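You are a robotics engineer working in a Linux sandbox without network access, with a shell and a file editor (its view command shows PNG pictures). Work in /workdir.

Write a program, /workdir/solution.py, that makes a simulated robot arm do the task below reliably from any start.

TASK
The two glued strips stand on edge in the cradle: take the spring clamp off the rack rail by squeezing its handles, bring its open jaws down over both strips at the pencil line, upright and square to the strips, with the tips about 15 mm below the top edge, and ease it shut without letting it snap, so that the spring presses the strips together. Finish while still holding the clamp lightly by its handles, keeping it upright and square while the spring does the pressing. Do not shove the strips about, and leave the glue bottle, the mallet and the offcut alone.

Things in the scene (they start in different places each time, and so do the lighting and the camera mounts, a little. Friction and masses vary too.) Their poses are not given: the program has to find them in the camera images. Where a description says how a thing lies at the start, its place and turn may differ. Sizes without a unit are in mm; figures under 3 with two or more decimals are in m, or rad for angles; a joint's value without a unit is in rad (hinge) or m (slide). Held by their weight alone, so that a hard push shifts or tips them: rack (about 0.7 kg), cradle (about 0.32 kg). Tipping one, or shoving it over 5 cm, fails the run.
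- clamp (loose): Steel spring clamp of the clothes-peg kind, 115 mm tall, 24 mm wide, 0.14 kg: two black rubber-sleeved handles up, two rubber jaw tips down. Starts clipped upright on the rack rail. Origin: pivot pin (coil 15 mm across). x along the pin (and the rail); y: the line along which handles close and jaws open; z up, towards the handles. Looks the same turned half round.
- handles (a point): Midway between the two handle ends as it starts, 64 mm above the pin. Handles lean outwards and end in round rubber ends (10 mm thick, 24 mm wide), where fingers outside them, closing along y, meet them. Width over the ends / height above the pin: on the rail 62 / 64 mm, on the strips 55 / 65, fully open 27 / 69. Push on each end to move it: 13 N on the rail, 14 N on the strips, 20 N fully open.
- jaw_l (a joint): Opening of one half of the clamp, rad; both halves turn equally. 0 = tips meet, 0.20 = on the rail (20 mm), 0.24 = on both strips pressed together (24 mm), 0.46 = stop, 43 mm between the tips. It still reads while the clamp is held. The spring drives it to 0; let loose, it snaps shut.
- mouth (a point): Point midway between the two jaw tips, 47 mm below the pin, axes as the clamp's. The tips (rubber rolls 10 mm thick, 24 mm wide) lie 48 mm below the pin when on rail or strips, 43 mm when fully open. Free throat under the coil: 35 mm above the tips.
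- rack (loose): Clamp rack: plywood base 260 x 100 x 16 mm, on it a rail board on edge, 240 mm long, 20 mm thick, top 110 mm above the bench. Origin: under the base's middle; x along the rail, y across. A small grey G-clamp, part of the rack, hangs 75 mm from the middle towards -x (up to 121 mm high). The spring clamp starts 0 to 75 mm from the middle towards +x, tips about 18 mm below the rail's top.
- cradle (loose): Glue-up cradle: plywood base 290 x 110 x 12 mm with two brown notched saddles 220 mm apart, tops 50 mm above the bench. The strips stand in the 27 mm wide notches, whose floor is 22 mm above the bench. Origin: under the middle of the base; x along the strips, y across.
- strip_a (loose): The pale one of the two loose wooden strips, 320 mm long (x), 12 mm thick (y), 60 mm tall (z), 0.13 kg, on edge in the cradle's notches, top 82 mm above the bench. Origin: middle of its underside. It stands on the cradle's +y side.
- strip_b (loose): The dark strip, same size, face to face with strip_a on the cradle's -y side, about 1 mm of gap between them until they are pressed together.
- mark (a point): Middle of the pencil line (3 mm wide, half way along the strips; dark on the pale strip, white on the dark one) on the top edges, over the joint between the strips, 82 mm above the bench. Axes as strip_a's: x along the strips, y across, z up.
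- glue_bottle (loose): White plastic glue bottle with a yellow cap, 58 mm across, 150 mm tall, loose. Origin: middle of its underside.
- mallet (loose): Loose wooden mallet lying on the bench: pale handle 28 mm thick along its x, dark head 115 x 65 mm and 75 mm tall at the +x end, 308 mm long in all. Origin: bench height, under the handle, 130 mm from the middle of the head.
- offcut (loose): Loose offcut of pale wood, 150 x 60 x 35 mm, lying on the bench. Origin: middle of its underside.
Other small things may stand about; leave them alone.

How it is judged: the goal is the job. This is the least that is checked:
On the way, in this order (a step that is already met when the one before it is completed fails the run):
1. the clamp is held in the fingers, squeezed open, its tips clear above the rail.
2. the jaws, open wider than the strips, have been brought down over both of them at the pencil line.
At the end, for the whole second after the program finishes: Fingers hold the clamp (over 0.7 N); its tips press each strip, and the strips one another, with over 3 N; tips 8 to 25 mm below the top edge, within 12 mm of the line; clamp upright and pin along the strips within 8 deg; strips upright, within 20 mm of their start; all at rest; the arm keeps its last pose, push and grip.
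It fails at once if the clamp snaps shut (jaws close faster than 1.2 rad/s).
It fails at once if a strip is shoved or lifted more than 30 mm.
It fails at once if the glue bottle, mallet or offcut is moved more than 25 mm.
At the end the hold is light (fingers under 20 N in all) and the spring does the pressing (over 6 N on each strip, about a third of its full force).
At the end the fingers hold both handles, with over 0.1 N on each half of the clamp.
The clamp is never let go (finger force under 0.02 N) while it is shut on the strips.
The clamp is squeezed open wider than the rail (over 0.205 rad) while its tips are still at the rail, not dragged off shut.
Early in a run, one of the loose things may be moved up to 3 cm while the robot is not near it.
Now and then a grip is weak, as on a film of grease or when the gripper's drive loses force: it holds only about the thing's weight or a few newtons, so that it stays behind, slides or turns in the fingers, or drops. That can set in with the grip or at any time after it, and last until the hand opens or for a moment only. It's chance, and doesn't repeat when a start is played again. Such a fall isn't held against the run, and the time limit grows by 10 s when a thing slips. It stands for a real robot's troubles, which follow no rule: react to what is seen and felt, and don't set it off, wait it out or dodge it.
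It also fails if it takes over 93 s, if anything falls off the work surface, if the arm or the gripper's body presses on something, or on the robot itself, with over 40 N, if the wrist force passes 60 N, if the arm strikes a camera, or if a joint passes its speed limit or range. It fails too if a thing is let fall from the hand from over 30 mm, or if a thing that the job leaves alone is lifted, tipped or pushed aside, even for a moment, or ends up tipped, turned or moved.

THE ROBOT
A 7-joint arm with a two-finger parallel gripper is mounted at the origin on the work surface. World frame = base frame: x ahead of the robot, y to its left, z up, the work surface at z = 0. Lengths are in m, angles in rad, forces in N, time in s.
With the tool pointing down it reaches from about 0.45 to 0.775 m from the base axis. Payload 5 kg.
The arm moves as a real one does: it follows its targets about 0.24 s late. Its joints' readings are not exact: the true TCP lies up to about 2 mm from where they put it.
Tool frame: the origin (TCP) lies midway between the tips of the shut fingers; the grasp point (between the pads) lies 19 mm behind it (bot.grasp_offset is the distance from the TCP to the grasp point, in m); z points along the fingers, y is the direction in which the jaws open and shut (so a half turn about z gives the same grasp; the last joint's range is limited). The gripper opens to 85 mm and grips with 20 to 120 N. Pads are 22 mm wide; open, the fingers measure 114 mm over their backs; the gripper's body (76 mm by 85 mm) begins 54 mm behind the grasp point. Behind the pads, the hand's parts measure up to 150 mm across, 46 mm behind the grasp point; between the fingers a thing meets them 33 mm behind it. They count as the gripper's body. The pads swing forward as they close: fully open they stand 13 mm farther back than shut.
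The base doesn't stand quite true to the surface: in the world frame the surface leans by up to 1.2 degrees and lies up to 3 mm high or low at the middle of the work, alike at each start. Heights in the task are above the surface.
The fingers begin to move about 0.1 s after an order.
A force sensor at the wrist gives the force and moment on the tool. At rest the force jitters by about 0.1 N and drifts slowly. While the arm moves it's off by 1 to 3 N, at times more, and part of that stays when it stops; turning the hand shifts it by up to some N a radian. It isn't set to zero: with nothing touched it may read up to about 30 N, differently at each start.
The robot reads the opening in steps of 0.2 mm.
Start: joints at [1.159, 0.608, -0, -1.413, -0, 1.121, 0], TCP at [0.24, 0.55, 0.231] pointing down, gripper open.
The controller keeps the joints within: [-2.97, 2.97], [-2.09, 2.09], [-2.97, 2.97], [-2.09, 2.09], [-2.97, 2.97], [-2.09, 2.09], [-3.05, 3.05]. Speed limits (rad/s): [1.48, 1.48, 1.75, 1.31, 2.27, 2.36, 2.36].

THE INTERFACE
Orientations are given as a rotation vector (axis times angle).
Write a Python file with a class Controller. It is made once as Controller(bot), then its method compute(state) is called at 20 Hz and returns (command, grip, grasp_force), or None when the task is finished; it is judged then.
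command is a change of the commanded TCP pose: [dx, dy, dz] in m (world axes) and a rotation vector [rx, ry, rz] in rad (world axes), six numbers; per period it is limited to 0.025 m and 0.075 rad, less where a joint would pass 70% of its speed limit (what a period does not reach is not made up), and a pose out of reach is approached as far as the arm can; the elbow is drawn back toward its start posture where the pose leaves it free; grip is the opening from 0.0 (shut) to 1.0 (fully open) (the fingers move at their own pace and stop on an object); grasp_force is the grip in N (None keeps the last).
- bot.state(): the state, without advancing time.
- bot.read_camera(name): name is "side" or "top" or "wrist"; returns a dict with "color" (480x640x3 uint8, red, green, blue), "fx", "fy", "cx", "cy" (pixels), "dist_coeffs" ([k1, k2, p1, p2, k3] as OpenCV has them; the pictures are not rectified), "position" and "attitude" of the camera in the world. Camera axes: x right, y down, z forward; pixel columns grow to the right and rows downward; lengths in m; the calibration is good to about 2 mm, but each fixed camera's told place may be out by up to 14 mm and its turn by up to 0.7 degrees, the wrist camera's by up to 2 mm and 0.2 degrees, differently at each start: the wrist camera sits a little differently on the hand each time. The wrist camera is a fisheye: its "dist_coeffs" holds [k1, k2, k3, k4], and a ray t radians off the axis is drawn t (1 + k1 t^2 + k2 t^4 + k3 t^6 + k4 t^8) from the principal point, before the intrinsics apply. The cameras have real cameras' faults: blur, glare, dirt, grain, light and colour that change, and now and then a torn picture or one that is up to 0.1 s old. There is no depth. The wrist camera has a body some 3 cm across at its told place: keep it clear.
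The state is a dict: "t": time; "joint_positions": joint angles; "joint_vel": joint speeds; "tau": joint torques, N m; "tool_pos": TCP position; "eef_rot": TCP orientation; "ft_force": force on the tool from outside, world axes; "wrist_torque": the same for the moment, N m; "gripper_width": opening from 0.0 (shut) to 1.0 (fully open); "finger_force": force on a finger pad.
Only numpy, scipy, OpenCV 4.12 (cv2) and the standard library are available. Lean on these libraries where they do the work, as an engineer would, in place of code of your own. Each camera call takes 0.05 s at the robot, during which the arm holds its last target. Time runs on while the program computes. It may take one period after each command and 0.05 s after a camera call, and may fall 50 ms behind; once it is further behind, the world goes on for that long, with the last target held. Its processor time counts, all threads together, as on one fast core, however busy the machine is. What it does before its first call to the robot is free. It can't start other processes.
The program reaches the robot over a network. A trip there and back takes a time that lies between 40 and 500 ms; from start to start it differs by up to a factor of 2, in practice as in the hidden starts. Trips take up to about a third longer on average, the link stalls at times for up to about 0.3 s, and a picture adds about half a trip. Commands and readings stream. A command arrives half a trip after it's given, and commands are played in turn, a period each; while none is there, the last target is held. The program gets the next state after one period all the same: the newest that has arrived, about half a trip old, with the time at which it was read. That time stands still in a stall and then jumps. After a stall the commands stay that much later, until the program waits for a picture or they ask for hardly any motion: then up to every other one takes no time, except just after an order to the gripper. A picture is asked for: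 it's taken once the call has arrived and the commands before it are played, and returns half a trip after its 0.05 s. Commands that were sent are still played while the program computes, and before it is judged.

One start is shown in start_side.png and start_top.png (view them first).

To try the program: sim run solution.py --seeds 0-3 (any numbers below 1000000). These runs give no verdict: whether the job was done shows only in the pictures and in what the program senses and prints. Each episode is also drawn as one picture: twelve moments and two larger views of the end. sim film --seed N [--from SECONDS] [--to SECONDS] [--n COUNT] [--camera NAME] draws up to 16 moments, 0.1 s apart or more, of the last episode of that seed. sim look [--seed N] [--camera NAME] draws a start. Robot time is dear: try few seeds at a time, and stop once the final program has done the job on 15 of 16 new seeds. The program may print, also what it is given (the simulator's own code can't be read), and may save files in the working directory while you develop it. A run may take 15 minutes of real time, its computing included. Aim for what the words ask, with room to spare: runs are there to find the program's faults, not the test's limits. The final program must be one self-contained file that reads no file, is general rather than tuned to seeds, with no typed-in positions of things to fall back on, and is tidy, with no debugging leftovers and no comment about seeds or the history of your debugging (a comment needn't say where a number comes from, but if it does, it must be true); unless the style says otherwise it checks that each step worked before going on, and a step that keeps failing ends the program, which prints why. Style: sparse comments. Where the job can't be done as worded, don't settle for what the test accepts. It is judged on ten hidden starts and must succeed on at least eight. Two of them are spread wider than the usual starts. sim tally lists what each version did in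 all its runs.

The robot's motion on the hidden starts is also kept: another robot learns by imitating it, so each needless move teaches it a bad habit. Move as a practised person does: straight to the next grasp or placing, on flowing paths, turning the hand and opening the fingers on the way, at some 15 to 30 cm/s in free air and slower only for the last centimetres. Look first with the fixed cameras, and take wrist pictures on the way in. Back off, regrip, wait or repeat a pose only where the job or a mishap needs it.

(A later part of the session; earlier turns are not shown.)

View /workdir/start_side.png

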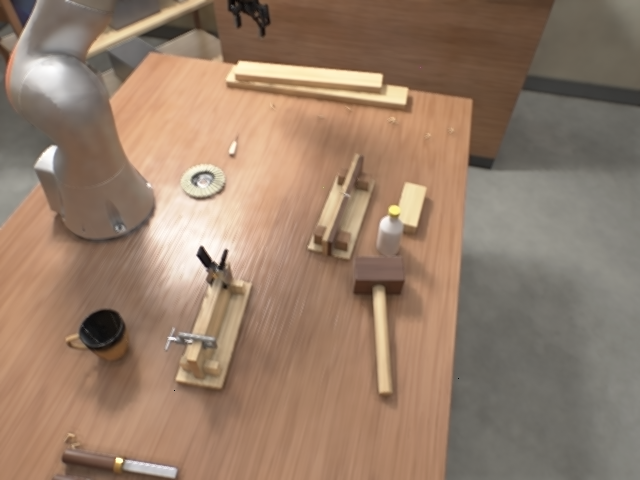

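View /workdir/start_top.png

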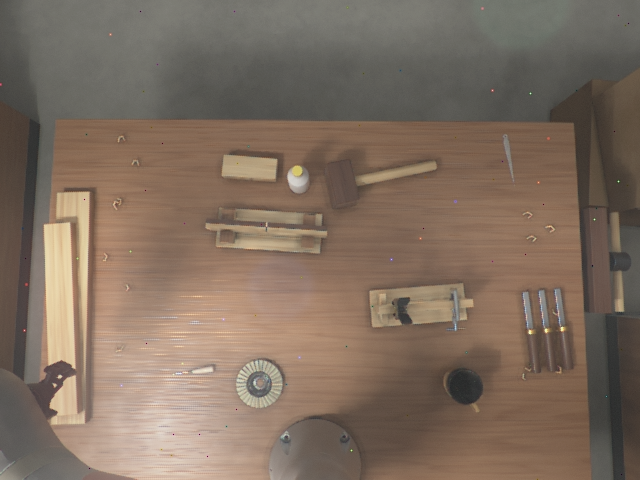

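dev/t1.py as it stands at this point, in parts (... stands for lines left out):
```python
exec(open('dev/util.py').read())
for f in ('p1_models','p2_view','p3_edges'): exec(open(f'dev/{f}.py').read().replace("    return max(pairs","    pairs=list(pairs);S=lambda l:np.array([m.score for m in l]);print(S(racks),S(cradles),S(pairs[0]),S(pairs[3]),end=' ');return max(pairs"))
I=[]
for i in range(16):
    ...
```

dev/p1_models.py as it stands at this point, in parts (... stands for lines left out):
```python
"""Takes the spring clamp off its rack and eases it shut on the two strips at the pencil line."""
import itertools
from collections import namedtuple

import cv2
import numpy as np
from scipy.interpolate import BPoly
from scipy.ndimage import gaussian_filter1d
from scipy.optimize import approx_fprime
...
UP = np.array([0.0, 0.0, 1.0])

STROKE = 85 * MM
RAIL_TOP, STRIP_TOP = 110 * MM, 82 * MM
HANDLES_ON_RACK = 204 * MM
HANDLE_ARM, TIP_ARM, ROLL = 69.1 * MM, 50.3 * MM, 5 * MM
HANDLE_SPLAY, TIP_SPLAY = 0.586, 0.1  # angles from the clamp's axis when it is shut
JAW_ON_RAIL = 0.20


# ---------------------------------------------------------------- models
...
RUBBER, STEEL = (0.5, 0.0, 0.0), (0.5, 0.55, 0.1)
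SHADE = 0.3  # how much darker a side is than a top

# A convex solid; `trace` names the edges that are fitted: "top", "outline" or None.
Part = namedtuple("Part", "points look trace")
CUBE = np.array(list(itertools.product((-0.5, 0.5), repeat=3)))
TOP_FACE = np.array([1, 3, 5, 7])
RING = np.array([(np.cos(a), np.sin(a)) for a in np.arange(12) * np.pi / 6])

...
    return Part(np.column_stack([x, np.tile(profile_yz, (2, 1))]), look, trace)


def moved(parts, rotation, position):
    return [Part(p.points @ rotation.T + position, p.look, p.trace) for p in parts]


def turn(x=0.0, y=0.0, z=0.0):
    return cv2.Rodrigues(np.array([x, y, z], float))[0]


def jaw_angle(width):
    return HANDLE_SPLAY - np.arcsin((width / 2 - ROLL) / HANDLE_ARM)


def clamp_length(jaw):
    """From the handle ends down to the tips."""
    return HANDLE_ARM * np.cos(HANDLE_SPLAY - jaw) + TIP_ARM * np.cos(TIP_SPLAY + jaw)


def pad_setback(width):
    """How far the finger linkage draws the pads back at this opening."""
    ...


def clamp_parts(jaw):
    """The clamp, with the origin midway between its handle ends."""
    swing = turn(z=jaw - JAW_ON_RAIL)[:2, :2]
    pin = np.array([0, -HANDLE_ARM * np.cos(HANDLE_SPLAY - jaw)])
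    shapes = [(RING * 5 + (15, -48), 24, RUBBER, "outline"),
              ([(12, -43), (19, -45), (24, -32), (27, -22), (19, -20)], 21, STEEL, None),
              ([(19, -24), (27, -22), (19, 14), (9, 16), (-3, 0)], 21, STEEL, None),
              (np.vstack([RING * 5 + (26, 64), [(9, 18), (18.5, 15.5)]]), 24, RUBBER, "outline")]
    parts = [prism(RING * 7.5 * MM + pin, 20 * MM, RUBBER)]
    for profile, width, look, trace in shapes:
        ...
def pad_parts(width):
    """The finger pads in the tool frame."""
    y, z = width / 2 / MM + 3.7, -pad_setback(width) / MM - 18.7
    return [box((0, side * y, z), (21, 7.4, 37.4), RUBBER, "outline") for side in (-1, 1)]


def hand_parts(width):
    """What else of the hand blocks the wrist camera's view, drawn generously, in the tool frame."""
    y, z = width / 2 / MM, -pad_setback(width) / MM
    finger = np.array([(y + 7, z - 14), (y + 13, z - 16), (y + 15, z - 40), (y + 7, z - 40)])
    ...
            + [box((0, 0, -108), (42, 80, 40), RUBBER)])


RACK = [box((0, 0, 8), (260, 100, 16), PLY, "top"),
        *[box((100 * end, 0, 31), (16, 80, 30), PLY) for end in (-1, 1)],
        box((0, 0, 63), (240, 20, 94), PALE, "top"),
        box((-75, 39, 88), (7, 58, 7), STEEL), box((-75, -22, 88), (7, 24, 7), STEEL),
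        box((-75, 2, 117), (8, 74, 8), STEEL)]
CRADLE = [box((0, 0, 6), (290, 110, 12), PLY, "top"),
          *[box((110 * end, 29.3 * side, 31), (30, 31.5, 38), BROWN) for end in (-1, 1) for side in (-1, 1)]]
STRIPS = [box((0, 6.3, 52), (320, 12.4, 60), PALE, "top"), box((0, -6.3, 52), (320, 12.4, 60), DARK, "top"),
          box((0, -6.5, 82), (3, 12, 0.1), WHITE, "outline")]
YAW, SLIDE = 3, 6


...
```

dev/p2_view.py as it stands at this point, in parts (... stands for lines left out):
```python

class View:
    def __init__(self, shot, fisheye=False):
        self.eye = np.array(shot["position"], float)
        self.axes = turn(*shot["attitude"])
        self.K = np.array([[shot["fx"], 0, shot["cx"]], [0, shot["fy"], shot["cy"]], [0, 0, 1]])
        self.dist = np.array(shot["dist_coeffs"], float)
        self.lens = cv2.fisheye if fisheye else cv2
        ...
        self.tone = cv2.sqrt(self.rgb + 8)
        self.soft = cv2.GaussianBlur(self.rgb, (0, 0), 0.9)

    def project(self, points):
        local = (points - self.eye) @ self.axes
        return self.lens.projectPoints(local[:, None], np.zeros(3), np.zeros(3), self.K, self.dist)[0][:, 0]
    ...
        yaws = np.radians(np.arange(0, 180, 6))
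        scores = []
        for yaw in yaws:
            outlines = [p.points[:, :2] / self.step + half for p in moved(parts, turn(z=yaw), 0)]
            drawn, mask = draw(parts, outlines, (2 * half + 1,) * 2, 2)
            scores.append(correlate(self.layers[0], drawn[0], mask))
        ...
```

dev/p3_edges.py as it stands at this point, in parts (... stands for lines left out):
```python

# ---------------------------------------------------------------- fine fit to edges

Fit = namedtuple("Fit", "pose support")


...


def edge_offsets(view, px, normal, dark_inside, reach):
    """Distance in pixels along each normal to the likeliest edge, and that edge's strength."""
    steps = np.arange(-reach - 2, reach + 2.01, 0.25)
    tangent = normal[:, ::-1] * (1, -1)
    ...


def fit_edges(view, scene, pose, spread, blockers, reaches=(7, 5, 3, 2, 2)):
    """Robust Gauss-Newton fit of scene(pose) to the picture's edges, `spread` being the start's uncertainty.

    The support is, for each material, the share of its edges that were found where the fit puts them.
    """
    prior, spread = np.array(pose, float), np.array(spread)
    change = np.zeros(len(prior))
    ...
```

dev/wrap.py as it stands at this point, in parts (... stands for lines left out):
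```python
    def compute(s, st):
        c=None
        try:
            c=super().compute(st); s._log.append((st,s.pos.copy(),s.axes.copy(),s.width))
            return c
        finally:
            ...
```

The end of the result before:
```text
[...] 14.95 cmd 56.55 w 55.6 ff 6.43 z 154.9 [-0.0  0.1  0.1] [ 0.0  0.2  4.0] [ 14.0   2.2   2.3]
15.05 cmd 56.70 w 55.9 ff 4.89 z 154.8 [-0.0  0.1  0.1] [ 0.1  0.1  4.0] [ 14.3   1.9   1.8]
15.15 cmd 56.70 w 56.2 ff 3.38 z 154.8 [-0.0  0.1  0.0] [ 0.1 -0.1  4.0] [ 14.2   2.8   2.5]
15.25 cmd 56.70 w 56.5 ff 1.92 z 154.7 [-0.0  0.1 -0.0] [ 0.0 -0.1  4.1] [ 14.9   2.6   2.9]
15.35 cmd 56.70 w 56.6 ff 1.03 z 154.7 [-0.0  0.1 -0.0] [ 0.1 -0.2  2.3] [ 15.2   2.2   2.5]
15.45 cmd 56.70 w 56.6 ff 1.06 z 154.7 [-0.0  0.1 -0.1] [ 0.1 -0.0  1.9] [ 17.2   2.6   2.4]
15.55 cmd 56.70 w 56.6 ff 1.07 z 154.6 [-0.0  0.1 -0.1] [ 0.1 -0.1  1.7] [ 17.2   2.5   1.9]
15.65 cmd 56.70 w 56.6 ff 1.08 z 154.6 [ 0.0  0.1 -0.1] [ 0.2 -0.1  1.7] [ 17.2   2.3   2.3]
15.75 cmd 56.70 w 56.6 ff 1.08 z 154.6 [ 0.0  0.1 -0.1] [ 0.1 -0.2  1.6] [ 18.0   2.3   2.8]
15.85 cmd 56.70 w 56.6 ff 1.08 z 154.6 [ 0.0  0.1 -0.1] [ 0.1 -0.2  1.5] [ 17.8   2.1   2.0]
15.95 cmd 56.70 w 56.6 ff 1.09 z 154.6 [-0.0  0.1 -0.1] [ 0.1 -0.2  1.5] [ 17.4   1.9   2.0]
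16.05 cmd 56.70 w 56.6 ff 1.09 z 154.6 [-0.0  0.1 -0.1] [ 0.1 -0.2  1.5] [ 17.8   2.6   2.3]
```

View /workdir/pics/film_20_2.png

```bash
cd /workdir; cat > dev/t6.py <<'E'
exec(open('dev/util.py').read())
for f in ('p1_models','p2_view','p3_edges','p4_ctrl'): exec(open(f'dev/{f}.py').read())
d=pickle.load(open('data/run2.pkl','rb'));I=[]
for n,sh,st in d['shots'][3:]:
    v=View(sh,True); R=turn(*st['eef_rot']); P=st['tool_pos']; v.eye-=R@np.array([-3.6,.9,-1.6])*MM; w=st['gripper_width']*STROKE
    parts=moved(hand_parts(w)+pad_parts(w)+moved(clamp_parts(jaw_angle(max(w,.027))),FLIP,(0,0,-.016-pad_setback(w))),R,P)
    I.append(np.vstack([overlay(v,[],215,200,170,150,5),overlay(v,[],215,200,170,150,5,parts)]))
cv2.imwrite('m.png',np.hstack(I)[...,::-1])
E
python3 dev/t6.py
```

View /workdir/m.png

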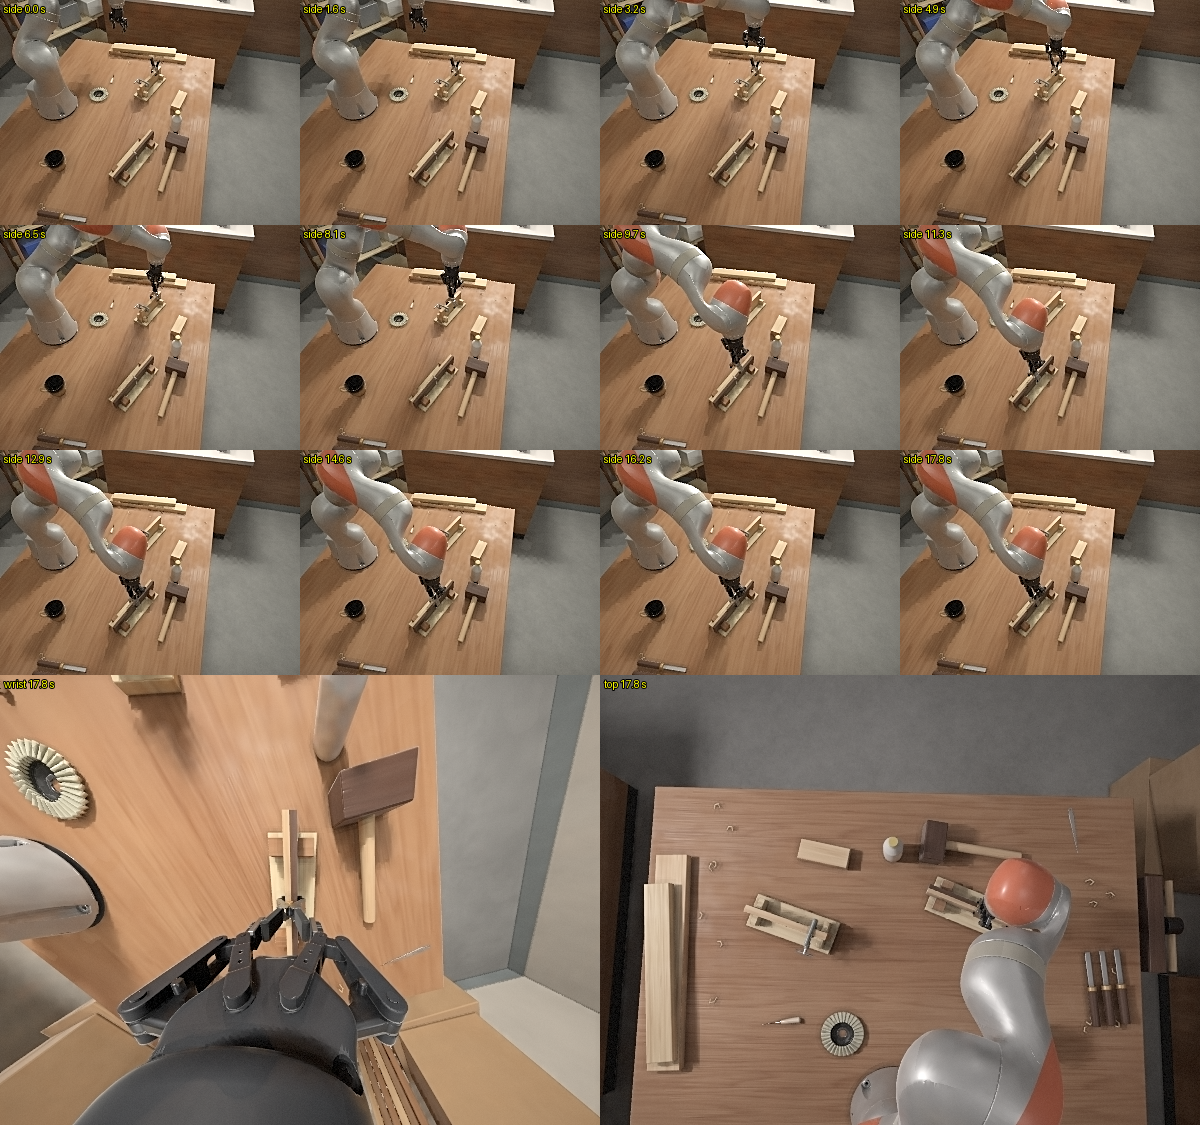

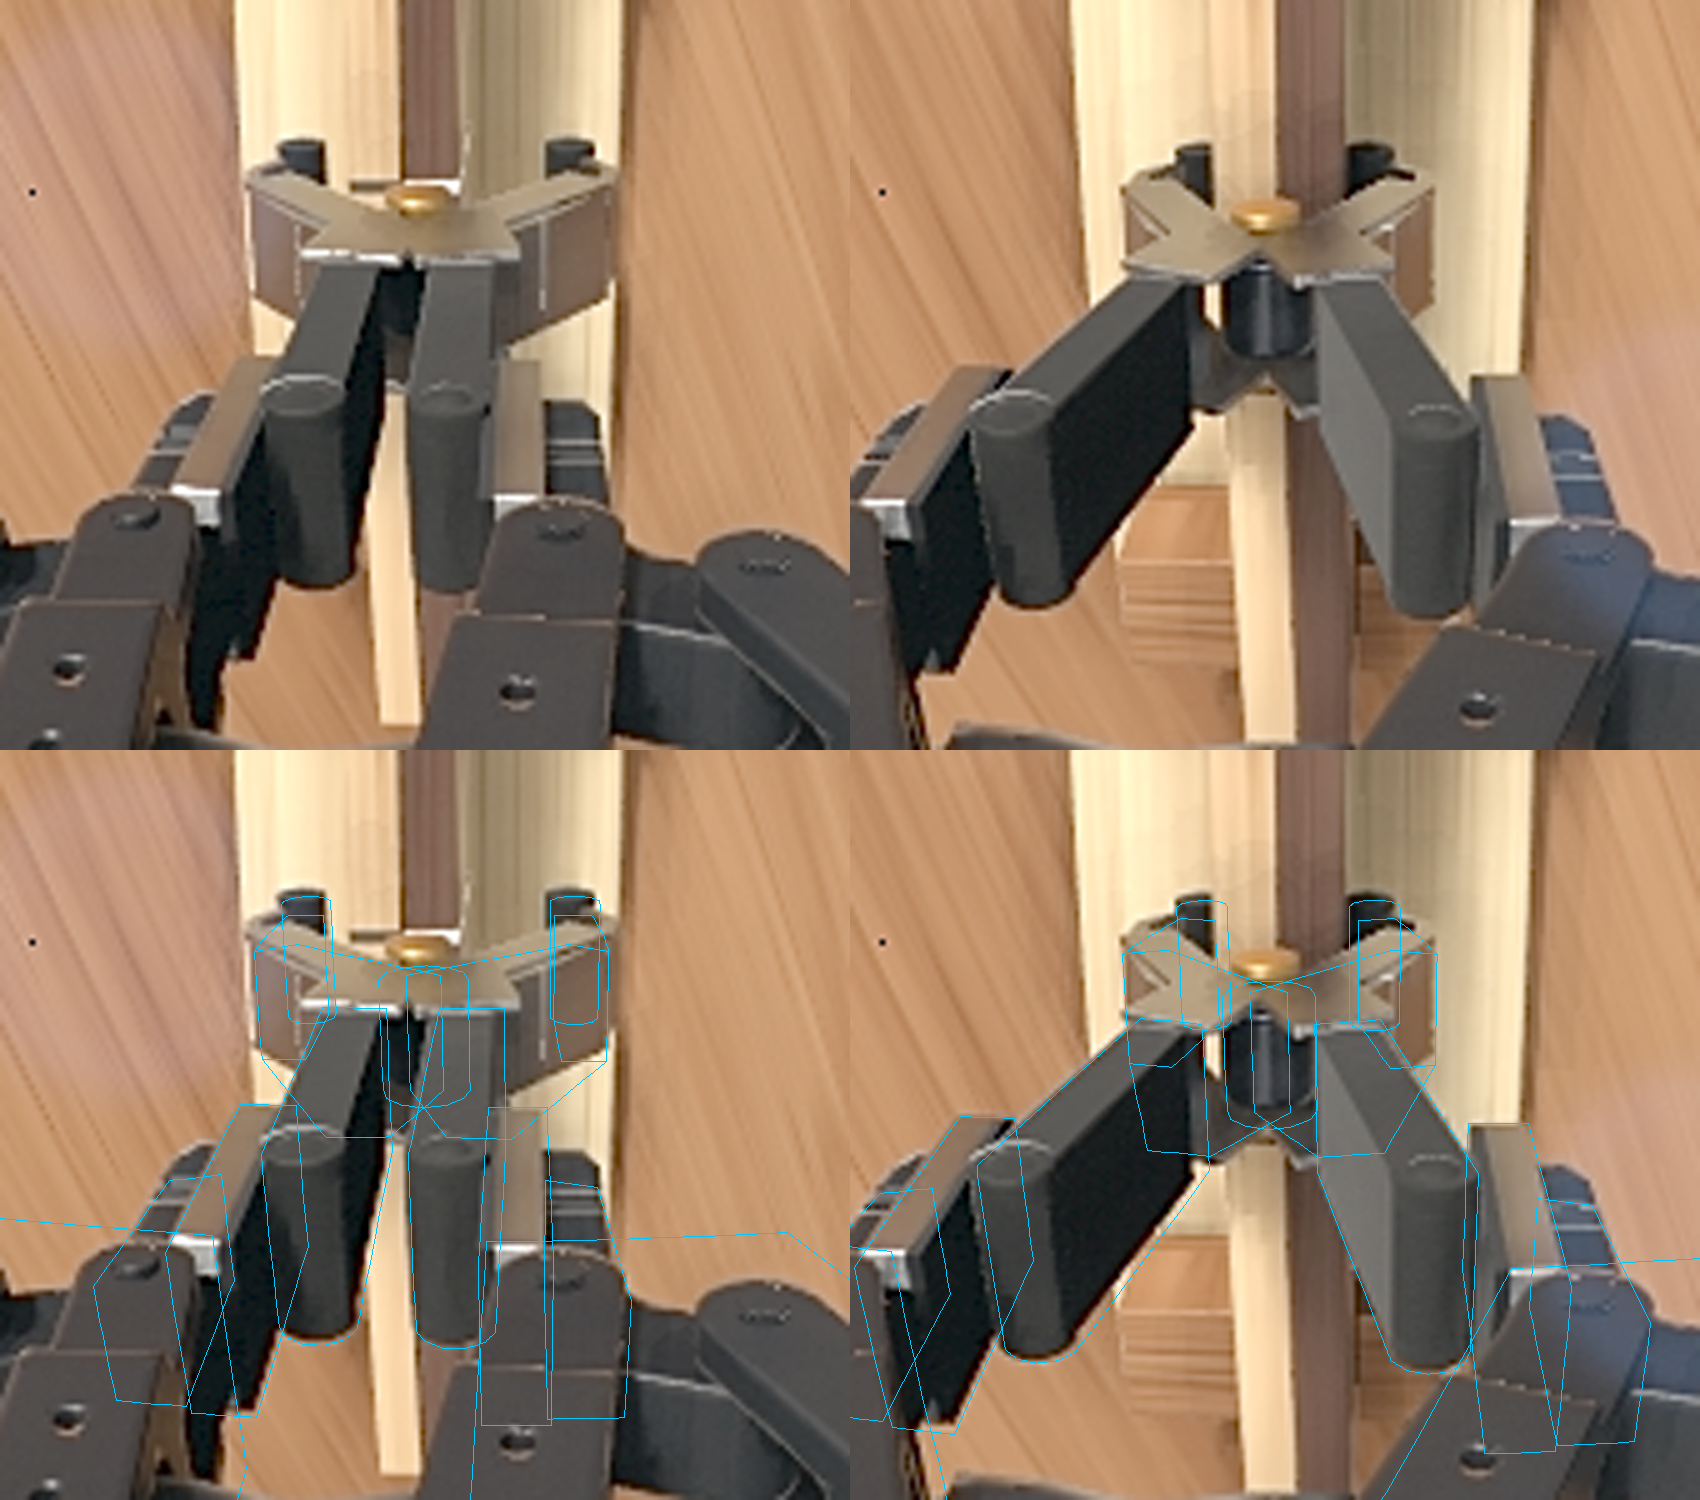

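```bash
cd /workdir; python3 - <<'E'
s=open('dev/p1_models.py').read()
s=s.replace('import BPoly','import BSpline')
s=s.replace('''RAIL_TOP, STRIP_TOP = 110 * MM, 82 * MM
HANDLES_ON_RACK = 204 * MM
''','''RAIL_TOP, STRIP_TOP = 110 * MM, 82 * MM
BITE_ON_RAIL, BITE = 18 * MM, 15 * MM  # tips below the top edge
''').replace('JAW_ON_RAIL = 0.20\n','JAW_ON_RAIL, JAW_ON_STRIPS, JAW_OPEN = 0.20, 0.24, 0.46\n')
s=s.replace('# A convex solid; `trace` names the edges that are fitted: "top", "outline" or None.','# A convex solid. Its edges are fitted if `trace` names a group: of wood the top face, else the outline.')
s=s.replace('TOP_FACE =','WOOD = ("base", "board")\nTOP_FACE =')
s=s.replace('(15, -48), 24, RUBBER, "outline"','(15, -48), 24, RUBBER, "tip"').replace('[(9, 18), (18.5, 15.5)]]), 24, RUBBER, "outline"','[(9.5, 19), (18, 16)]]), 24, RUBBER, "handle"').replace('RUBBER, "outline") for side','RUBBER, "pad") for side').replace('WHITE, "outline"','WHITE, "line"')
s=s.replace('PLY, "top"','PLY, "base"').replace('PALE, "top"','PALE, "board"').replace('DARK, "top"','DARK, "board"')
s=s.replace('([(12, -43), (19, -45), (24, -32), (27, -22), (19, -20)], 21,','([(15, -40), (21, -41), (26, -30), (27, -24), (19, -22)], 23,').replace('([(19, -24), (27, -22), (19, 14), (9, 16), (-3, 0)], 21,','([(19, -26), (27, -25), (20, 14), (9, 16), (-3, 0)], 25,')
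s=s.replace('def jaw_angle(width):\n    return HANDLE_SPLAY - np.arcsin((width / 2 - ROLL) / HANDLE_ARM)','def handle_span(jaw):\n    return 2 * (HANDLE_ARM * np.sin(HANDLE_SPLAY - jaw) + ROLL)')
s=s.replace('''    """The clamp, with the origin midway between its handle ends."""''','''    """The clamp, with the origin at its mouth."""''').replace('pin = np.array([0, -HANDLE_ARM * np.cos(HANDLE_SPLAY - jaw)])','pin = np.array([0, TIP_ARM * np.cos(TIP_SPLAY + jaw)])')
s=s.replace('''def moved(parts, rotation, position):
    return [Part(p.points @ rotation.T + position, p.look, p.trace) for p in parts]


def turn(x=0.0, y=0.0, z=0.0):
    return cv2.Rodrigues(np.array([x, y, z], float))[0]
''','''def turn(x=0.0, y=0.0, z=0.0):
    return cv2.Rodrigues(np.array([x, y, z], float))[0]


def frame(position=0.0, axes=np.eye(3)):
    matrix = np.eye(4)
    matrix[:3, :3], matrix[:3, 3] = axes, position
    return matrix


def moved(parts, to):
    return [Part(p.points @ to[:3, :3].T + to[:3, 3], p.look, p.trace) for p in parts]
''').replace("view, drawn generously, in","view, in")
s=s[:s.index('YAW, SLIDE')]+'''CLAMP = {jaw: clamp_parts(jaw) for jaw in (JAW_ON_RAIL, JAW_ON_STRIPS, JAW_OPEN)}

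# A fixture's pose is x, y, z, yaw and the bench's lean about the world's x and y. The rack's goes on with
# the clamp's seat, the cradle's with the strips' offset along and across it.
# A seat is the mouth's offset along and above its usual place on a board, then the clamp's roll and pitch.
YAW, SLIDE, BENCH_LEVEL = 3, 6, [2, 4, 5]


def fixture_frame(pose):
    return frame(pose[:3], turn(*pose[4:6]) @ turn(z=pose[YAW]))


def seat_frame(seat):
    return frame((seat[0], 0, seat[1]), turn(y=seat[3]) @ turn(x=seat[2]))


def rail_site(rack):
    return fixture_frame(rack) @ frame((RAIL_TOP - BITE_ON_RAIL) * UP)


def strips_site(cradle):
    """Where the clamp's mouth belongs."""
    return fixture_frame(cradle) @ frame((*cradle[6:8], STRIP_TOP - BITE))


def rack_scene(rack):
    return moved(RACK, fixture_frame(rack)) + moved(CLAMP[JAW_ON_RAIL], rail_site(rack) @ seat_frame(rack[6:]))


def cradle_scene(cradle):
    return moved(CRADLE + moved(STRIPS, frame((*cradle[6:8], 0))), fixture_frame(cradle))


def mouth_in_hand(hold, width, jaw):
    """A hold is the handle ends' place across the pads and behind their tips, then the open clamp's roll and pitch.

    The ends roll on the pads as the jaws move, and a roll shrinks as the handles spread.
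    """
    across, depth, roll, pitch = hold
    ends = (across, 0, -depth - pad_setback(width) - ROLL * (JAW_OPEN - jaw))
    axes = turn(x=np.pi) @ turn(y=pitch) @ turn(x=roll * handle_span(JAW_OPEN) / handle_span(jaw))
    return frame(ends, axes) @ frame(-clamp_length(jaw) * UP)
'''
s=s.replace('ROLL','END_RADIUS')
open('dev/p1_models.py','w').write(s)

s=open('dev/p2_view.py').read()
s=s.replace('moved(parts, turn(z=yaw), 0)','moved(parts, frame(axes=turn(z=yaw)))')
s=s.replace('''        self.eye = np.array(shot["position"], float)
        self.axes = turn(*shot["attitude"])
''','''        self.place(frame(shot["position"], turn(*shot["attitude"])))
''').replace('''    def project(''','''    def place(self, at):
        self.frame, self.eye, self.axes = at, at[:3, 3], at[:3, :3].copy()

    def project(''')
open('dev/p2_view.py','w').write(s)
E
cat > dev/p3_edges.py <<'E'


# ---------------------------------------------------------------- fine fit to edges

Fit = namedtuple("Fit", "pose support")


class Edges:
    """Points on the traced edges of a scene that the camera can see."""

    def __init__(self, view, parts, blockers):
        flat = [view.overhead(p.points).astype(np.float32) for p in parts + blockers]
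        hulls = [cv2.convexHull(f) for f in flat]
        tops = [p.points[:, 2].max() for p in parts] + [np.inf] * len(blockers)
        starts = np.cumsum([0] + [len(p.points) for p in parts])
        ends, shares, groups = [], [], []
        for i, part in enumerate(parts):
            if part.trace is None:
                continue
            used, spacing = (TOP_FACE, 7) if part.trace in WOOD else (np.arange(len(part.points)), 3)
            ring = used[cv2.convexHull(flat[i][used], returnPoints=False).ravel()]
            covers = [hull for hull, top in zip(hulls, tops) if top > tops[i] + 4 * MM]
            px = view.project(part.points)
            for a, b in zip(ring, np.roll(ring, -1)):
                count = round(min(np.linalg.norm(px[a] - px[b]), 400) / spacing)
                for share in (np.arange(count) + 0.5) / max(count, 1):
                    at = (flat[i][a] + share * (flat[i][b] - flat[i][a])).tolist()
                    if all(cv2.pointPolygonTest(hull, at, True) < -1.5 for hull in covers):
                        ends.append((starts[i] + a, starts[i] + b))
                        shares.append(share)
                        groups.append(part.trace)
        self.ends = np.array(ends, int).reshape(-1, 2).T
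        self.shares, self.groups = np.array(shares)[:, None], np.array(groups)

    def points(self, parts, nudge=0.0):
        a, b = np.vstack([p.points for p in parts])[self.ends]
        return a + (self.shares + nudge) * (b - a)

    def normals(self, parts, project):
        outward = (project(self.points(parts, 0.01)) - project(self.points(parts)))[:, ::-1] * (-1, 1)
        return outward / np.linalg.norm(outward, axis=1, keepdims=True)


def edge_offsets(view, px, normal, dark_inside, reach):
    """Distance in pixels along each normal to the likeliest edge, and that edge's strength."""
    steps = np.arange(-reach - 2, reach + 2.01, 0.25)
    tangent = normal[:, ::-1] * (1, -1)
    profile = 0
    for side in (-1, 0, 1):
        grid = (px + side * tangent)[:, None] + steps[:, None] * normal[:, None]
        profile = profile + cv2.remap(view.tone, grid.astype(np.float32), None, cv2.INTER_LINEAR) / 3
    slope = 4 * gaussian_filter1d(profile, 2.5, axis=1, order=1)
    strength = np.linalg.norm(slope, axis=2)
    strength[dark_inside[:, None] & (slope.sum(2) < 0)] = 0
    strength *= (strength > np.roll(strength, 1, 1)) & (strength >= np.roll(strength, -1, 1)) & (abs(steps) <= reach)
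    best = np.argmax(strength * np.exp(-(steps / reach) ** 2), axis=1)
    return steps[best], strength[np.arange(len(px)), best]


def fit_edges(view, scene, pose, spread, blockers, reaches=(7, 5, 3, 2, 2)):
    """Robust Gauss-Newton fit of scene(pose) to the picture's edges, `spread` being the start's uncertainty.

    The support is, for each group, the share of its edges that were found where the fit puts them.
    """
    change = np.zeros(len(pose))
    for reach in reaches:
        parts = scene(pose + spread * change)
        edges = Edges(view, parts, blockers)
        if len(edges.groups) < 8:
            return Fit(pose, defaultdict(float))
        normal = edges.normals(parts, view.project)
        dark = np.isin(edges.groups, ("tip", "handle", "pad"))
        offset, strength = edge_offsets(view, view.project(edges.points(parts)), normal, dark, reach)
        jacobian = approx_fprime(change, lambda c: (view.project(edges.points(scene(pose + spread * c))) * normal).sum(1),
                                 1e-4)
        miss = offset
        for scale in np.geomspace(reach, 0.6, 6):
            weighted = jacobian.T * np.minimum(strength / 0.6, 1) / (1 + (miss / scale) ** 2) ** 2
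            step = np.linalg.solve(weighted @ jacobian + np.eye(len(pose)), weighted @ offset - change)
            miss = offset - jacobian @ step
        change = change + step
    found = (abs(miss) < 1.2) & (strength > 0.15)
    view.dbg = (view.project(edges.points(parts)), normal, offset, found)  # DEV
    return Fit(pose + spread * change, defaultdict(float, {g: found[edges.groups == g].mean() for g in set(edges.groups)}))


def clamp_evidence(view, jaw, usual, candidates, blockers):
    """For each candidate frame of the clamp, how much of its dark outline shows in the picture."""
    parts = moved(CLAMP[jaw], usual)
    edges = Edges(view, parts, blockers)
    if len(edges.groups) < 8:
        return np.zeros(len(candidates))
    middle = edges.points(parts).mean(0) - view.eye
    plan = Plan(view, view.eye - middle * view.eye[2] / middle[2], 0.25, 2 * MM)
    normal = -edges.normals(parts, plan.pixels)  # the plan is the picture's mirror image
    points = edges.points(CLAMP[jaw]) @ candidates[:, :3, :3].transpose(0, 2, 1) + candidates[:, None, :3, 3]
    px = plan.pixels(points.reshape(-1, 3)).reshape(len(candidates), -1, 2)
    inside, outside = (cv2.remap(plan.layers[1], (px + side * normal).astype(np.float32), None, cv2.INTER_LINEAR)
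                       for side in (-1.5, 1.5))
    return np.average(np.tanh(3 * (outside - inside)), axis=1, weights=np.where(edges.groups == "tip", 3, 1))
E
cat > dev/p4_ctrl.py <<'E'


# ---------------------------------------------------------------- measurements with the wrist camera

PADS_SEEN_AT = np.array([-2.6, 0.5, -1.9]) * MM  # mean offset from where the told camera pose puts them


def grid(*ranges):
    return np.array(list(itertools.product(*ranges)))


def hand_blockers(hand, width):
    return moved(hand_parts(width) + pad_parts(width), hand)


def measure_mount(view, hand):
    """The camera's frame on the hand, from where it sees the open pads."""
    fit = fit_edges(view, lambda shift: moved(pad_parts(STROKE), hand @ frame(shift)), PADS_SEEN_AT, 1 * MM,
                    moved(hand_parts(STROKE), hand), (5, 3, 2))
    return frame(-(fit.pose if fit.support["pad"] > 0.4 else PADS_SEEN_AT)) @ inv(hand) @ view.frame


def measure_fixture(view, scene, pose, spread, blockers):
    plan = Plan(view, pose, 0.36, 3.5 * MM, blockers)
    turns = np.radians([-3, 0, 3])
    for _ in range(6):
        pose, before = plan.vary(scene, pose, 70 * MM, YAW, turns).pose, pose
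        if pose[YAW] == before[YAW] and np.linalg.norm(pose[:2] - before[:2]) < 20 * MM:
            break
    if scene is rack_scene:
        pose = plan.vary(scene, pose, 7 * MM, SLIDE, np.arange(-10, 11, 5) * MM).pose
    return fit_edges(view, scene, pose, np.array(spread), blockers)


def measure_seat(view, site, jaw, blockers):
    """Searches a board for a clamp that sits on it anyhow."""
    seats = grid(np.arange(-90, 91, 3) * MM, np.arange(-20, 13, 4) * MM, [0], np.radians(np.arange(-24, 25, 3)))
    evidence = clamp_evidence(view, jaw, site, site @ np.array([seat_frame(s) for s in seats]), blockers)
    return fit_edges(view, lambda seat: moved(CLAMP[jaw], site @ seat_frame(seat)), seats[evidence.argmax()],
                     np.array([5 * MM, 5 * MM, 0.05, 0.1]), blockers)


def measure_hold(view, hand, hold, width, jaw):
    """How the clamp lies in the fingers; it may have slid or turned since `hold`."""
    def mouth(hold):
        return hand @ mouth_in_hand(hold, width, jaw)

    blockers = moved(hand_parts(width), hand)
    slides = grid([0], np.arange(-18, 11, 2) * MM, [0], [0])
    turns = grid([0], [0], np.radians(np.arange(-12, 13, 2)), np.radians(np.arange(-20, 21, 2)))
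    candidates = np.array([mouth(hold + s) @ inv(mouth(hold)) for s in slides])[:, None] @ [mouth(hold + t) for t in turns]
    slips = (slides[:, None] + turns).reshape(-1, 4)
    evidence = clamp_evidence(view, jaw, mouth(hold), candidates.reshape(-1, 4, 4), blockers)
    likeliest = slips[np.argmax(evidence - 0.03 * slips.any(axis=1))]
    return fit_edges(view, lambda h: moved(CLAMP[jaw], mouth(h)), hold + likeliest,
                     np.array([0.4 * MM, 2 * MM, 0.03, 0.03]), blockers, (3, 2, 2))


# ---------------------------------------------------------------- motion

PERIOD = 0.05
ARM_LAG = 3  # periods by which the arm trails the fingers
GRIP_FORCE = 50
INNER_REACH, WRIST_RANGE = 0.46, 2.8


class Mishap(Exception):
    """A step did not work and may be tried again."""


class ClampLost(Mishap):
    pass


class GiveUp(Exception):
    pass


def raised(pose, height):
    return frame(height * UP) @ pose


def heading(vector):
    return np.arctan2(vector[1], vector[0])


def crossing(start, end, height):
    """Waypoints at this height between two places, kept clear of the arm's base."""
    points = np.linspace(start[:2], end[:2], 5)[1:-1]
    closest = min(INNER_REACH, np.hypot(*start[:2]), np.hypot(*end[:2]))
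    return [np.append(p * max(1, closest / np.hypot(*p)), height) for p in points]


class Arm:
    """Keeps the commanded pose and opening; its motions are generators of commands."""

    def __init__(self, state):
        self.state = state
        self.pose, self.width = self.actual_pose(), STROKE

    def actual_pose(self):
        return frame(self.state["tool_pos"], turn(*self.state["eef_rot"]))

    def opening(self):
        return self.state["gripper_width"] * STROKE

    def command(self, pose):
        change = np.r_[pose[:3, 3] - self.pose[:3, 3], self.swing_to(pose)]
        self.pose = pose
        return change, self.width / STROKE, GRIP_FORCE

    def swing_to(self, pose):
        return Rot.from_matrix(pose[:3, :3] @ self.pose[:3, :3].T).as_rotvec()

    def facing(self, site):
        """The site or its half turn, whichever takes less turning within the last joint's range."""
        def cost(option):
            hand = self.actual_pose()
            swing = (heading(option[:3, 0]) - heading(hand[:3, 0]) + np.pi) % (2 * np.pi) - np.pi
            joint = self.state["joint_positions"][6] + heading(option[:3, 3]) - heading(hand[:3, 3]) - swing
            return abs(swing) + 10 * (abs(joint) > WRIST_RANGE)

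        return min(site, site @ frame(axes=turn(z=np.pi)), key=cost)

    def aligned(self, site):
        """The site or its half turn, whichever the hand is already turned to."""
        return site if site[:3, 0] @ self.pose[:3, 0] > 0 else site @ frame(axes=turn(z=np.pi))

    def rest(self, periods):
        for _ in range(periods):
            yield self.command(self.pose)

    def wait_for(self, condition, seconds):
        deadline = self.state["t"] + seconds
        while not condition() and self.state["t"] < deadline:
            yield self.command(self.pose)
        return condition()

    def move(self, via, goal, speed=0.28, braking=0.5, width=None, watch=lambda: None):
        """Follows a spline guided by the `via` points, turning the hand and moving the fingers on the way."""
        guides = [self.pose[:3, 3], *via, goal[:3, 3]]
        knots = np.r_[0, 0, np.linspace(0, 1, len(guides) - 1), 1, 1]
        path = BSpline(knots, guides, 2)(np.linspace(0, 1, 400))
        lengths = np.linalg.norm(np.diff(path, axis=0), axis=1) + 1e-9
        done = np.cumsum(lengths) - lengths / 2
        pace = np.minimum(speed, np.sqrt(2 * np.minimum(0.6 * done, braking * (lengths.sum() - done))))
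        times = np.r_[0, np.cumsum(lengths / pace)]
        axes, swing = self.pose[:3, :3], self.swing_to(goal)
        widths = (self.width, width or self.width)
        periods = int(np.ceil(max(times[-1], np.linalg.norm(swing) / 0.6) / PERIOD))
        for share in np.arange(1, periods + 1) / periods:
            watch()
            self.width = np.interp(share, (0.4, 1), widths)
            position = [np.interp(share * times[-1], times, column) for column in path.T]
            yield self.command(frame(position, turn(*swing * share ** 2 * (3 - 2 * share)) @ axes))

    def pinch(self, width, rate, pose_at, watch=lambda: None):
        """Moves the fingers steadily while the hand keeps to pose_at(opening)."""
        widths = np.linspace(self.width, width, int(abs(width - self.width) / (rate * PERIOD)) + 2)[1:]
        for i, self.width in enumerate(widths):
            watch()
            yield self.command(pose_at(widths[min(i + ARM_LAG, len(widths) - 1)]))

    def bump_watch(self):
        """A check that the wrist force stays near what it is now."""
        free = np.array(self.state["ft_force"])

        def watch():
            if np.linalg.norm(self.state["ft_force"] - free) > 9:
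                raise Mishap("bumped into something on the way down")

        return watch


# ---------------------------------------------------------------- the job

TRIES = 3
USUAL_HOLD = np.array([0, 17 * MM, 0, 0])
APPROACH_WIDTH, SQUEEZED_WIDTH, NEARLY_SHUT_WIDTH = 70 * MM, 24 * MM, 53 * MM
FINGER_FLEX = 2.3 * MM  # the opening reads this much under the handles' span while it bears the spring
FINGER_STIFFNESS = 5 / MM
LIGHT_FORCE = 3.5
LOOK_OVER_CLAMP, LOOK_OVER_STRIPS = 65 * MM, 45 * MM
CARRY_HEIGHT = 0.175  # of the tips: above the glue bottle


def hand_for(mouth, hold, width):
    """The hand pose that puts the held clamp's mouth at the given frame."""
    jaws = np.linspace(JAW_OPEN, JAW_ON_RAIL, 20)
    return mouth @ inv(mouth_in_hand(hold, width, np.interp(width + FINGER_FLEX, handle_span(jaws), jaws)))


class Controller:
    def __init__(self, bot):
        self.bot = bot
        self.arm = Arm(bot.state())
        self.rack = self.cradle = self.mount = None
        self.hold = USUAL_HOLD
        self.steps = self.run()

    def compute(self, state):
        self.arm.state = state
        return next(self.steps, None)

    def run(self):
        try:
            self.find_fixtures()
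            yield from self.clamp_strips()
        except GiveUp as reason:
            print(f"Stopped: {reason}.")

    def find_fixtures(self):
        for _ in range(TRIES):
            rack, cradle = survey(View(self.bot.read_camera("top")), View(self.bot.read_camera("side")))
            print("survey", rack.score, cradle.score, rack.pose * 1000, cradle.pose * 1000)  # DEV
            if min(rack.score, cradle.score) > 0.44:
                self.rack, self.cradle = rack.pose, cradle.pose
                return
        raise GiveUp("the fixed cameras do not show both the rack and the cradle")

    def clamp_strips(self):
        arm = self.arm
        mouth = arm.facing(rail_site(self.rack) @ seat_frame(self.rack[6:]))
        above = raised(hand_for(mouth, USUAL_HOLD, APPROACH_WIDTH), LOOK_OVER_CLAMP)
        yield from arm.move(crossing(arm.pose[:3, 3], above[:3, 3], above[2, 3] + 15 * MM), above)
        find_clamp = self.see_rack
        for _ in range(TRIES + 1):
            mouth, jaw = yield from self.look(find_clamp, "the clamp is not to be seen on the rail or the strips")
            try:
                yield from self.grasp(arm.aligned(mouth), jaw)
                yield from self.carry()
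                yield from self.apply()
                return
            except Mishap as mishap:
                print(f"Taking the clamp again: {mishap}.")
                find_clamp = yield from self.back_off(isinstance(mishap, ClampLost))
        raise GiveUp("the clamp could not be kept in the fingers")

    # Looking

    def look(self, see, complaint):
        """Takes wrist pictures until see(view, hand) makes something of one."""
        arm = self.arm
        yield from arm.rest(6)
        for _ in range(TRIES + 1):
            view = View(self.bot.read_camera("wrist"), fisheye=True)
            arm.state = self.bot.state()
            if self.mount is None:
                self.told_mount = inv(arm.actual_pose()) @ view.frame
                self.mount = measure_mount(view, arm.actual_pose())
                print("mount", self.told_mount[:3, 3] * 1000, self.mount[:3, 3] * 1000)  # DEV
            hand = view.frame @ inv(self.told_mount)
            print("look", arm.state["t"], (arm.pose - hand)[:3, 3] * 1000)  # DEV
            view.place(hand @ self.mount)
            seen = see(view, hand)
            if seen is not None:
                return seen
            yield from arm.rest(1)
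        raise GiveUp(complaint)

    def see_rack(self, view, hand):
        spread = [0.01, 0.01, 0.005, 0.05, 0.02, 0.02, 0.01, 0.001, 0.01, 0.01]
        fit = measure_fixture(view, rack_scene, self.rack, spread, hand_blockers(hand, STROKE))
        print("rack", fit.pose * 1000, {str(k): round(v, 2) for k, v in fit.support.items()})  # DEV
        if fit.support["base"] < 0.6 or fit.support["handle"] < 0.5:
            return None
        self.rack = fit.pose
        self.cradle[BENCH_LEVEL] = self.rack[BENCH_LEVEL]
        return rail_site(self.rack) @ seat_frame(self.rack[6:]), JAW_ON_RAIL

    def see_clamp_and_strips(self, view, hand, jaw):
        """Updates the hold and the cradle; returns the mouth's frame relative to where it belongs."""
        self.check_held()
        width = self.arm.width
        held = measure_hold(view, hand, self.hold, width, jaw)
        mouth = hand @ mouth_in_hand(held.pose, width, jaw)
        spread = [0.01, 0.01, 0.005, 0.05, 0.007, 0.007, 0.003, 0.0007]
        fit = measure_fixture(view, cradle_scene, self.cradle, spread, hand_blockers(hand, width) + moved(CLAMP[jaw], mouth))
        print("hold", held.pose * 1000, "cradle", fit.pose * 1000, {str(k): round(v, 2) for k, v in (held.support | fit.support).items()})  # DEV
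        if fit.support["board"] < 0.6 or fit.support["base"] < 0.5 or held.support["tip"] + held.support["handle"] < 0.7:
            return None
        self.hold, self.cradle = held.pose, fit.pose
        return inv(self.arm.aligned(strips_site(self.cradle))) @ mouth

    def check_held(self):
        if self.arm.state["finger_force"] < 0.3 and self.arm.opening() < NEARLY_SHUT_WIDTH:
            raise ClampLost("it slipped out of the fingers")

    # Acting

    def grasp(self, mouth, jaw):
        arm = self.arm
        self.hold = USUAL_HOLD
        pose_at = partial(hand_for, mouth, self.hold)
        goal = pose_at(APPROACH_WIDTH)
        via = [goal[:3, 3] - height * goal[:3, 2] for height in (55 * MM, 30 * MM)]
        yield from arm.move(via, goal, 0.16, 0.3, APPROACH_WIDTH, arm.bump_watch())
        yield from arm.pinch(handle_span(jaw) - 4 * MM, 20 * MM, pose_at)
        yield from arm.pinch(SQUEEZED_WIDTH, 50 * MM, pose_at)
        if not (yield from arm.wait_for(lambda: arm.opening() < 40 * MM and arm.state["finger_force"] > 10, 1.5)):
            raise Mishap("the handles were not squeezed together")

    def carry(self):
        arm = self.arm
        site = arm.facing(strips_site(self.cradle))
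        goal = raised(hand_for(site, self.hold, arm.width), LOOK_OVER_STRIPS)
        start, end = arm.pose[:3, 3], goal[:3, 3]
        if np.linalg.norm((end - start)[:2]) < 0.1:
            via = [np.append(start[:2], end[2])]
        else:
            height = CARRY_HEIGHT + clamp_length(JAW_OPEN) - self.hold[1]
            via = [start - 10 * MM * arm.pose[:3, 2], np.append(start[:2], height),
                   *crossing(start, end, height), np.append(end[:2], height)]
        yield from arm.move(via, goal, watch=self.check_held)

    def apply(self):
        arm = self.arm
        for _ in range(TRIES):
            yield from self.look(partial(self.see_clamp_and_strips, jaw=JAW_OPEN),
                                 "the wrist camera does not show the open clamp and the strips")
            pose_at = partial(hand_for, arm.aligned(strips_site(self.cradle)), self.hold)
            try:
                yield from self.lower(pose_at(arm.width))
                yield from self.ease_shut(pose_at)
                yield from self.inspect()
                return
            except ClampLost:
                raise
            except Mishap as mishap:
                print(f"Setting the clamp again: {mishap}.")
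                if arm.width > SQUEEZED_WIDTH:
                    yield from arm.pinch(SQUEEZED_WIDTH, 40 * MM, pose_at)
                above = raised(pose_at(arm.width), LOOK_OVER_STRIPS)
                yield from arm.move([np.append(arm.pose[:2, 3], above[2, 3])], above, watch=self.check_held)
        raise GiveUp("the clamp could not be set square on the pencil line")

    def lower(self, goal):
        bump_watch = self.arm.bump_watch()
        via = [goal[:3, 3] + height * UP for height in (40 * MM, 20 * MM)]
        yield from self.arm.move(via, goal, 0.1, 0.2, watch=lambda: (self.check_held(), bump_watch()))

    def ease_shut(self, pose_at):
        """Opens the fingers until the strips take the spring's force and only a light touch is left."""
        arm = self.arm
        yield from arm.rest(2)
        yield from arm.pinch(NEARLY_SHUT_WIDTH, 22 * MM, pose_at, self.check_held)
        steady, deadline = 0, arm.state["t"] + 6
        while steady < 3:
            excess = arm.state["finger_force"] - LIGHT_FORCE
            steady = steady + 1 if abs(excess) < 1 else 0
            if not steady:
                arm.width += np.clip(0.5 * (arm.opening() + excess / FINGER_STIFFNESS - arm.width), -0.3 * MM, 0.3 * MM) * (
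                    arm.opening() > NEARLY_SHUT_WIDTH - 2 * MM)
            self.check_held()
            if arm.state["t"] > deadline:
                raise Mishap("the finger force did not settle")
            yield arm.command(pose_at(arm.width))

    def inspect(self):
        off = yield from self.look(partial(self.see_clamp_and_strips, jaw=JAW_ON_STRIPS),
                                   "the clamp is shut and held, but the wrist camera cannot confirm its place")
        along, bite = off[0, 3], BITE - off[2, 3]
        askew = np.degrees(Rot.from_matrix(off[:3, :3]).magnitude())
        force = self.arm.state["finger_force"]
        report = (f"tips {bite / MM:.1f} mm below the edge and {abs(along) / MM:.1f} mm from the line, "
                  f"{askew:.1f} deg askew, {force:.1f} N a finger at {self.arm.opening() / MM:.1f} mm")
        on_both = abs(self.arm.opening() - handle_span(JAW_ON_STRIPS)) < 4 * MM
        if abs(bite - BITE) > 5 * MM or abs(along) > 8 * MM or askew > 5 or not on_both or not 1 < force < 7:
            raise Mishap(report)
        print(f"Done: {report}.")

    def back_off(self, lost):
        """Lets go and rises over the nearer board; returns how to look for the clamp there."""
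        arm = self.arm
        here = arm.actual_pose()[:3, 3]
        boards = [(rail_site(self.rack) @ frame((self.rack[SLIDE], 0, 0)), JAW_ON_RAIL), (strips_site(self.cradle), JAW_ON_STRIPS)]
        site, jaw = min(boards, key=lambda board: np.linalg.norm(board[0][:2, 3] - here[:2]))
        site = arm.facing(site)
        yield from arm.pinch(STROKE, (150 if lost else 30) * MM, lambda _: arm.pose)
        above = raised(hand_for(site, USUAL_HOLD, APPROACH_WIDTH), LOOK_OVER_CLAMP)
        yield from arm.move([np.append(arm.pose[:2, 3], max(arm.pose[2, 3], above[2, 3]))], above)

        def see_clamp(view, hand):
            fit = measure_seat(view, site, jaw, hand_blockers(hand, STROKE))
            print("seat", fit.pose * 1000, dict(fit.support))  # DEV
            return (site @ seat_frame(fit.pose), jaw) if fit.support["handle"] > 0.55 else None

        return see_clamp
E
sed -i 's/from collections import namedtuple/from collections import defaultdict, namedtuple\nfrom functools import partial/; s/^from scipy.interpolate/from numpy.linalg import inv\nfrom scipy.interpolate/' dev/p1_models.py
sed -i 's/s._log.append((st,s.pos.copy(),s.axes.copy(),s.width))/s._log.append((st,s.arm.pose[:3,3].copy(),s.arm.pose[:3,:3].copy(),s.arm.width))/' dev/wrap.py
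cat > dev/replay.py <<'E'
import sys
exec(open('dev/util.py').read())
for f in ('p1_models','p2_view','p3_edges','p4_ctrl'): exec(open(f'dev/{f}.py').read())
np.set_printoptions(legacy='1.25',precision=1)
rows=[]
for seed in sys.argv[1:]:
    print('---',seed)
    d=pickle.load(open(f'data/run{seed}.pkl','rb')); shots=list(d['shots'])
    class B:
        st=d['shots'][0][2]
        def state(s): return s.st
        def read_camera(s,n): _,r,s.st=shots.pop(0); return r
    c=Controller(B()); c.find_fixtures(); I=[]
    while shots:
        if shots[0][0]!='wrist': shots.pop(0); continue
        w=shots[0][2]['gripper_width']*STROKE; c.arm.width=w; c.arm.pose=frame(shots[0][2]['tool_pos'],turn(*shots[0][2]['eef_rot'])); c.arm.state=shots[0][2]
        jaw=JAW_OPEN if w<.04 else JAW_ON_STRIPS
        def see(v,h):
            t=time.process_time()
            r=c.see_rack(v,h) if w>.08 else c.see_clamp_and_strips(v,h,jaw)
            print('   ',None if r is None else '' if w>.08 else r[:3,3]*1000,round(time.process_time()-t,2))
            I.append(overlay(v,[v.dbg],225,195,150,140,4,[p for p in (rack_scene(c.rack) if w>.08 else moved(CLAMP[jaw],h@mouth_in_hand(c.hold,w,jaw))) if p.trace in('tip','handle')]))
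            return 1
        try: list(c.look(see,''))
        except Mishap as e: print(e)
    rows.append(np.hstack((I+[I[0]*0]*2)[:3]))
cv2.imwrite('m.png',np.vstack(rows[:4])[...,::-1])
E
python3 dev/replay.py 2
```

```text
--- 2
survey 0.70017109811306 0.8030437082052231 [ 540.3  310.7    0.  1256.6    0.     0.    50.     0.     0.     0. ] [ 589.7 -239.     0.  1204.3    0.     0.     0.     0. ]
mount [  71.4   16.7 -143.1] [  74.2   16.9 -141.1]
look 3.7917 [0. 0. 0.]
rack [ 534.   306.4   -6.6 1241.1  -12.   -20.4   49.2    0.2   -4.6   -1.5] {'tip': 1.0, 'base': 1.0, 'board': 1.0, 'handle': 0.8}
     0.12
look 10.275 [-0.8  0.4 -1. ]
hold [ -0.2  18.4   2.3 -17.5] cradle [ 583.1 -242.6   -4.2 1198.7  -13.1  -23.3   -0.2    0.3] {'tip': 1.0, 'handle': 0.75, 'line': 1.0, 'base': 1.0, 'board': 0.95}
    [  6.9 -11.1  53.7] 0.16
look 16.3833 [-0.8  0.6 -0.1]
hold [-0.4 14.4 47.2 -8.1] cradle [ 583.1 -242.3   -4.7 1198.3  -12.7  -22.4    0.1    0.2] {'tip': 0.79, 'handle': 0.71, 'base': 1.0, 'board': 0.93}
    [-0.5  1.8  0. ] 0.15
```

View /workdir/m.png

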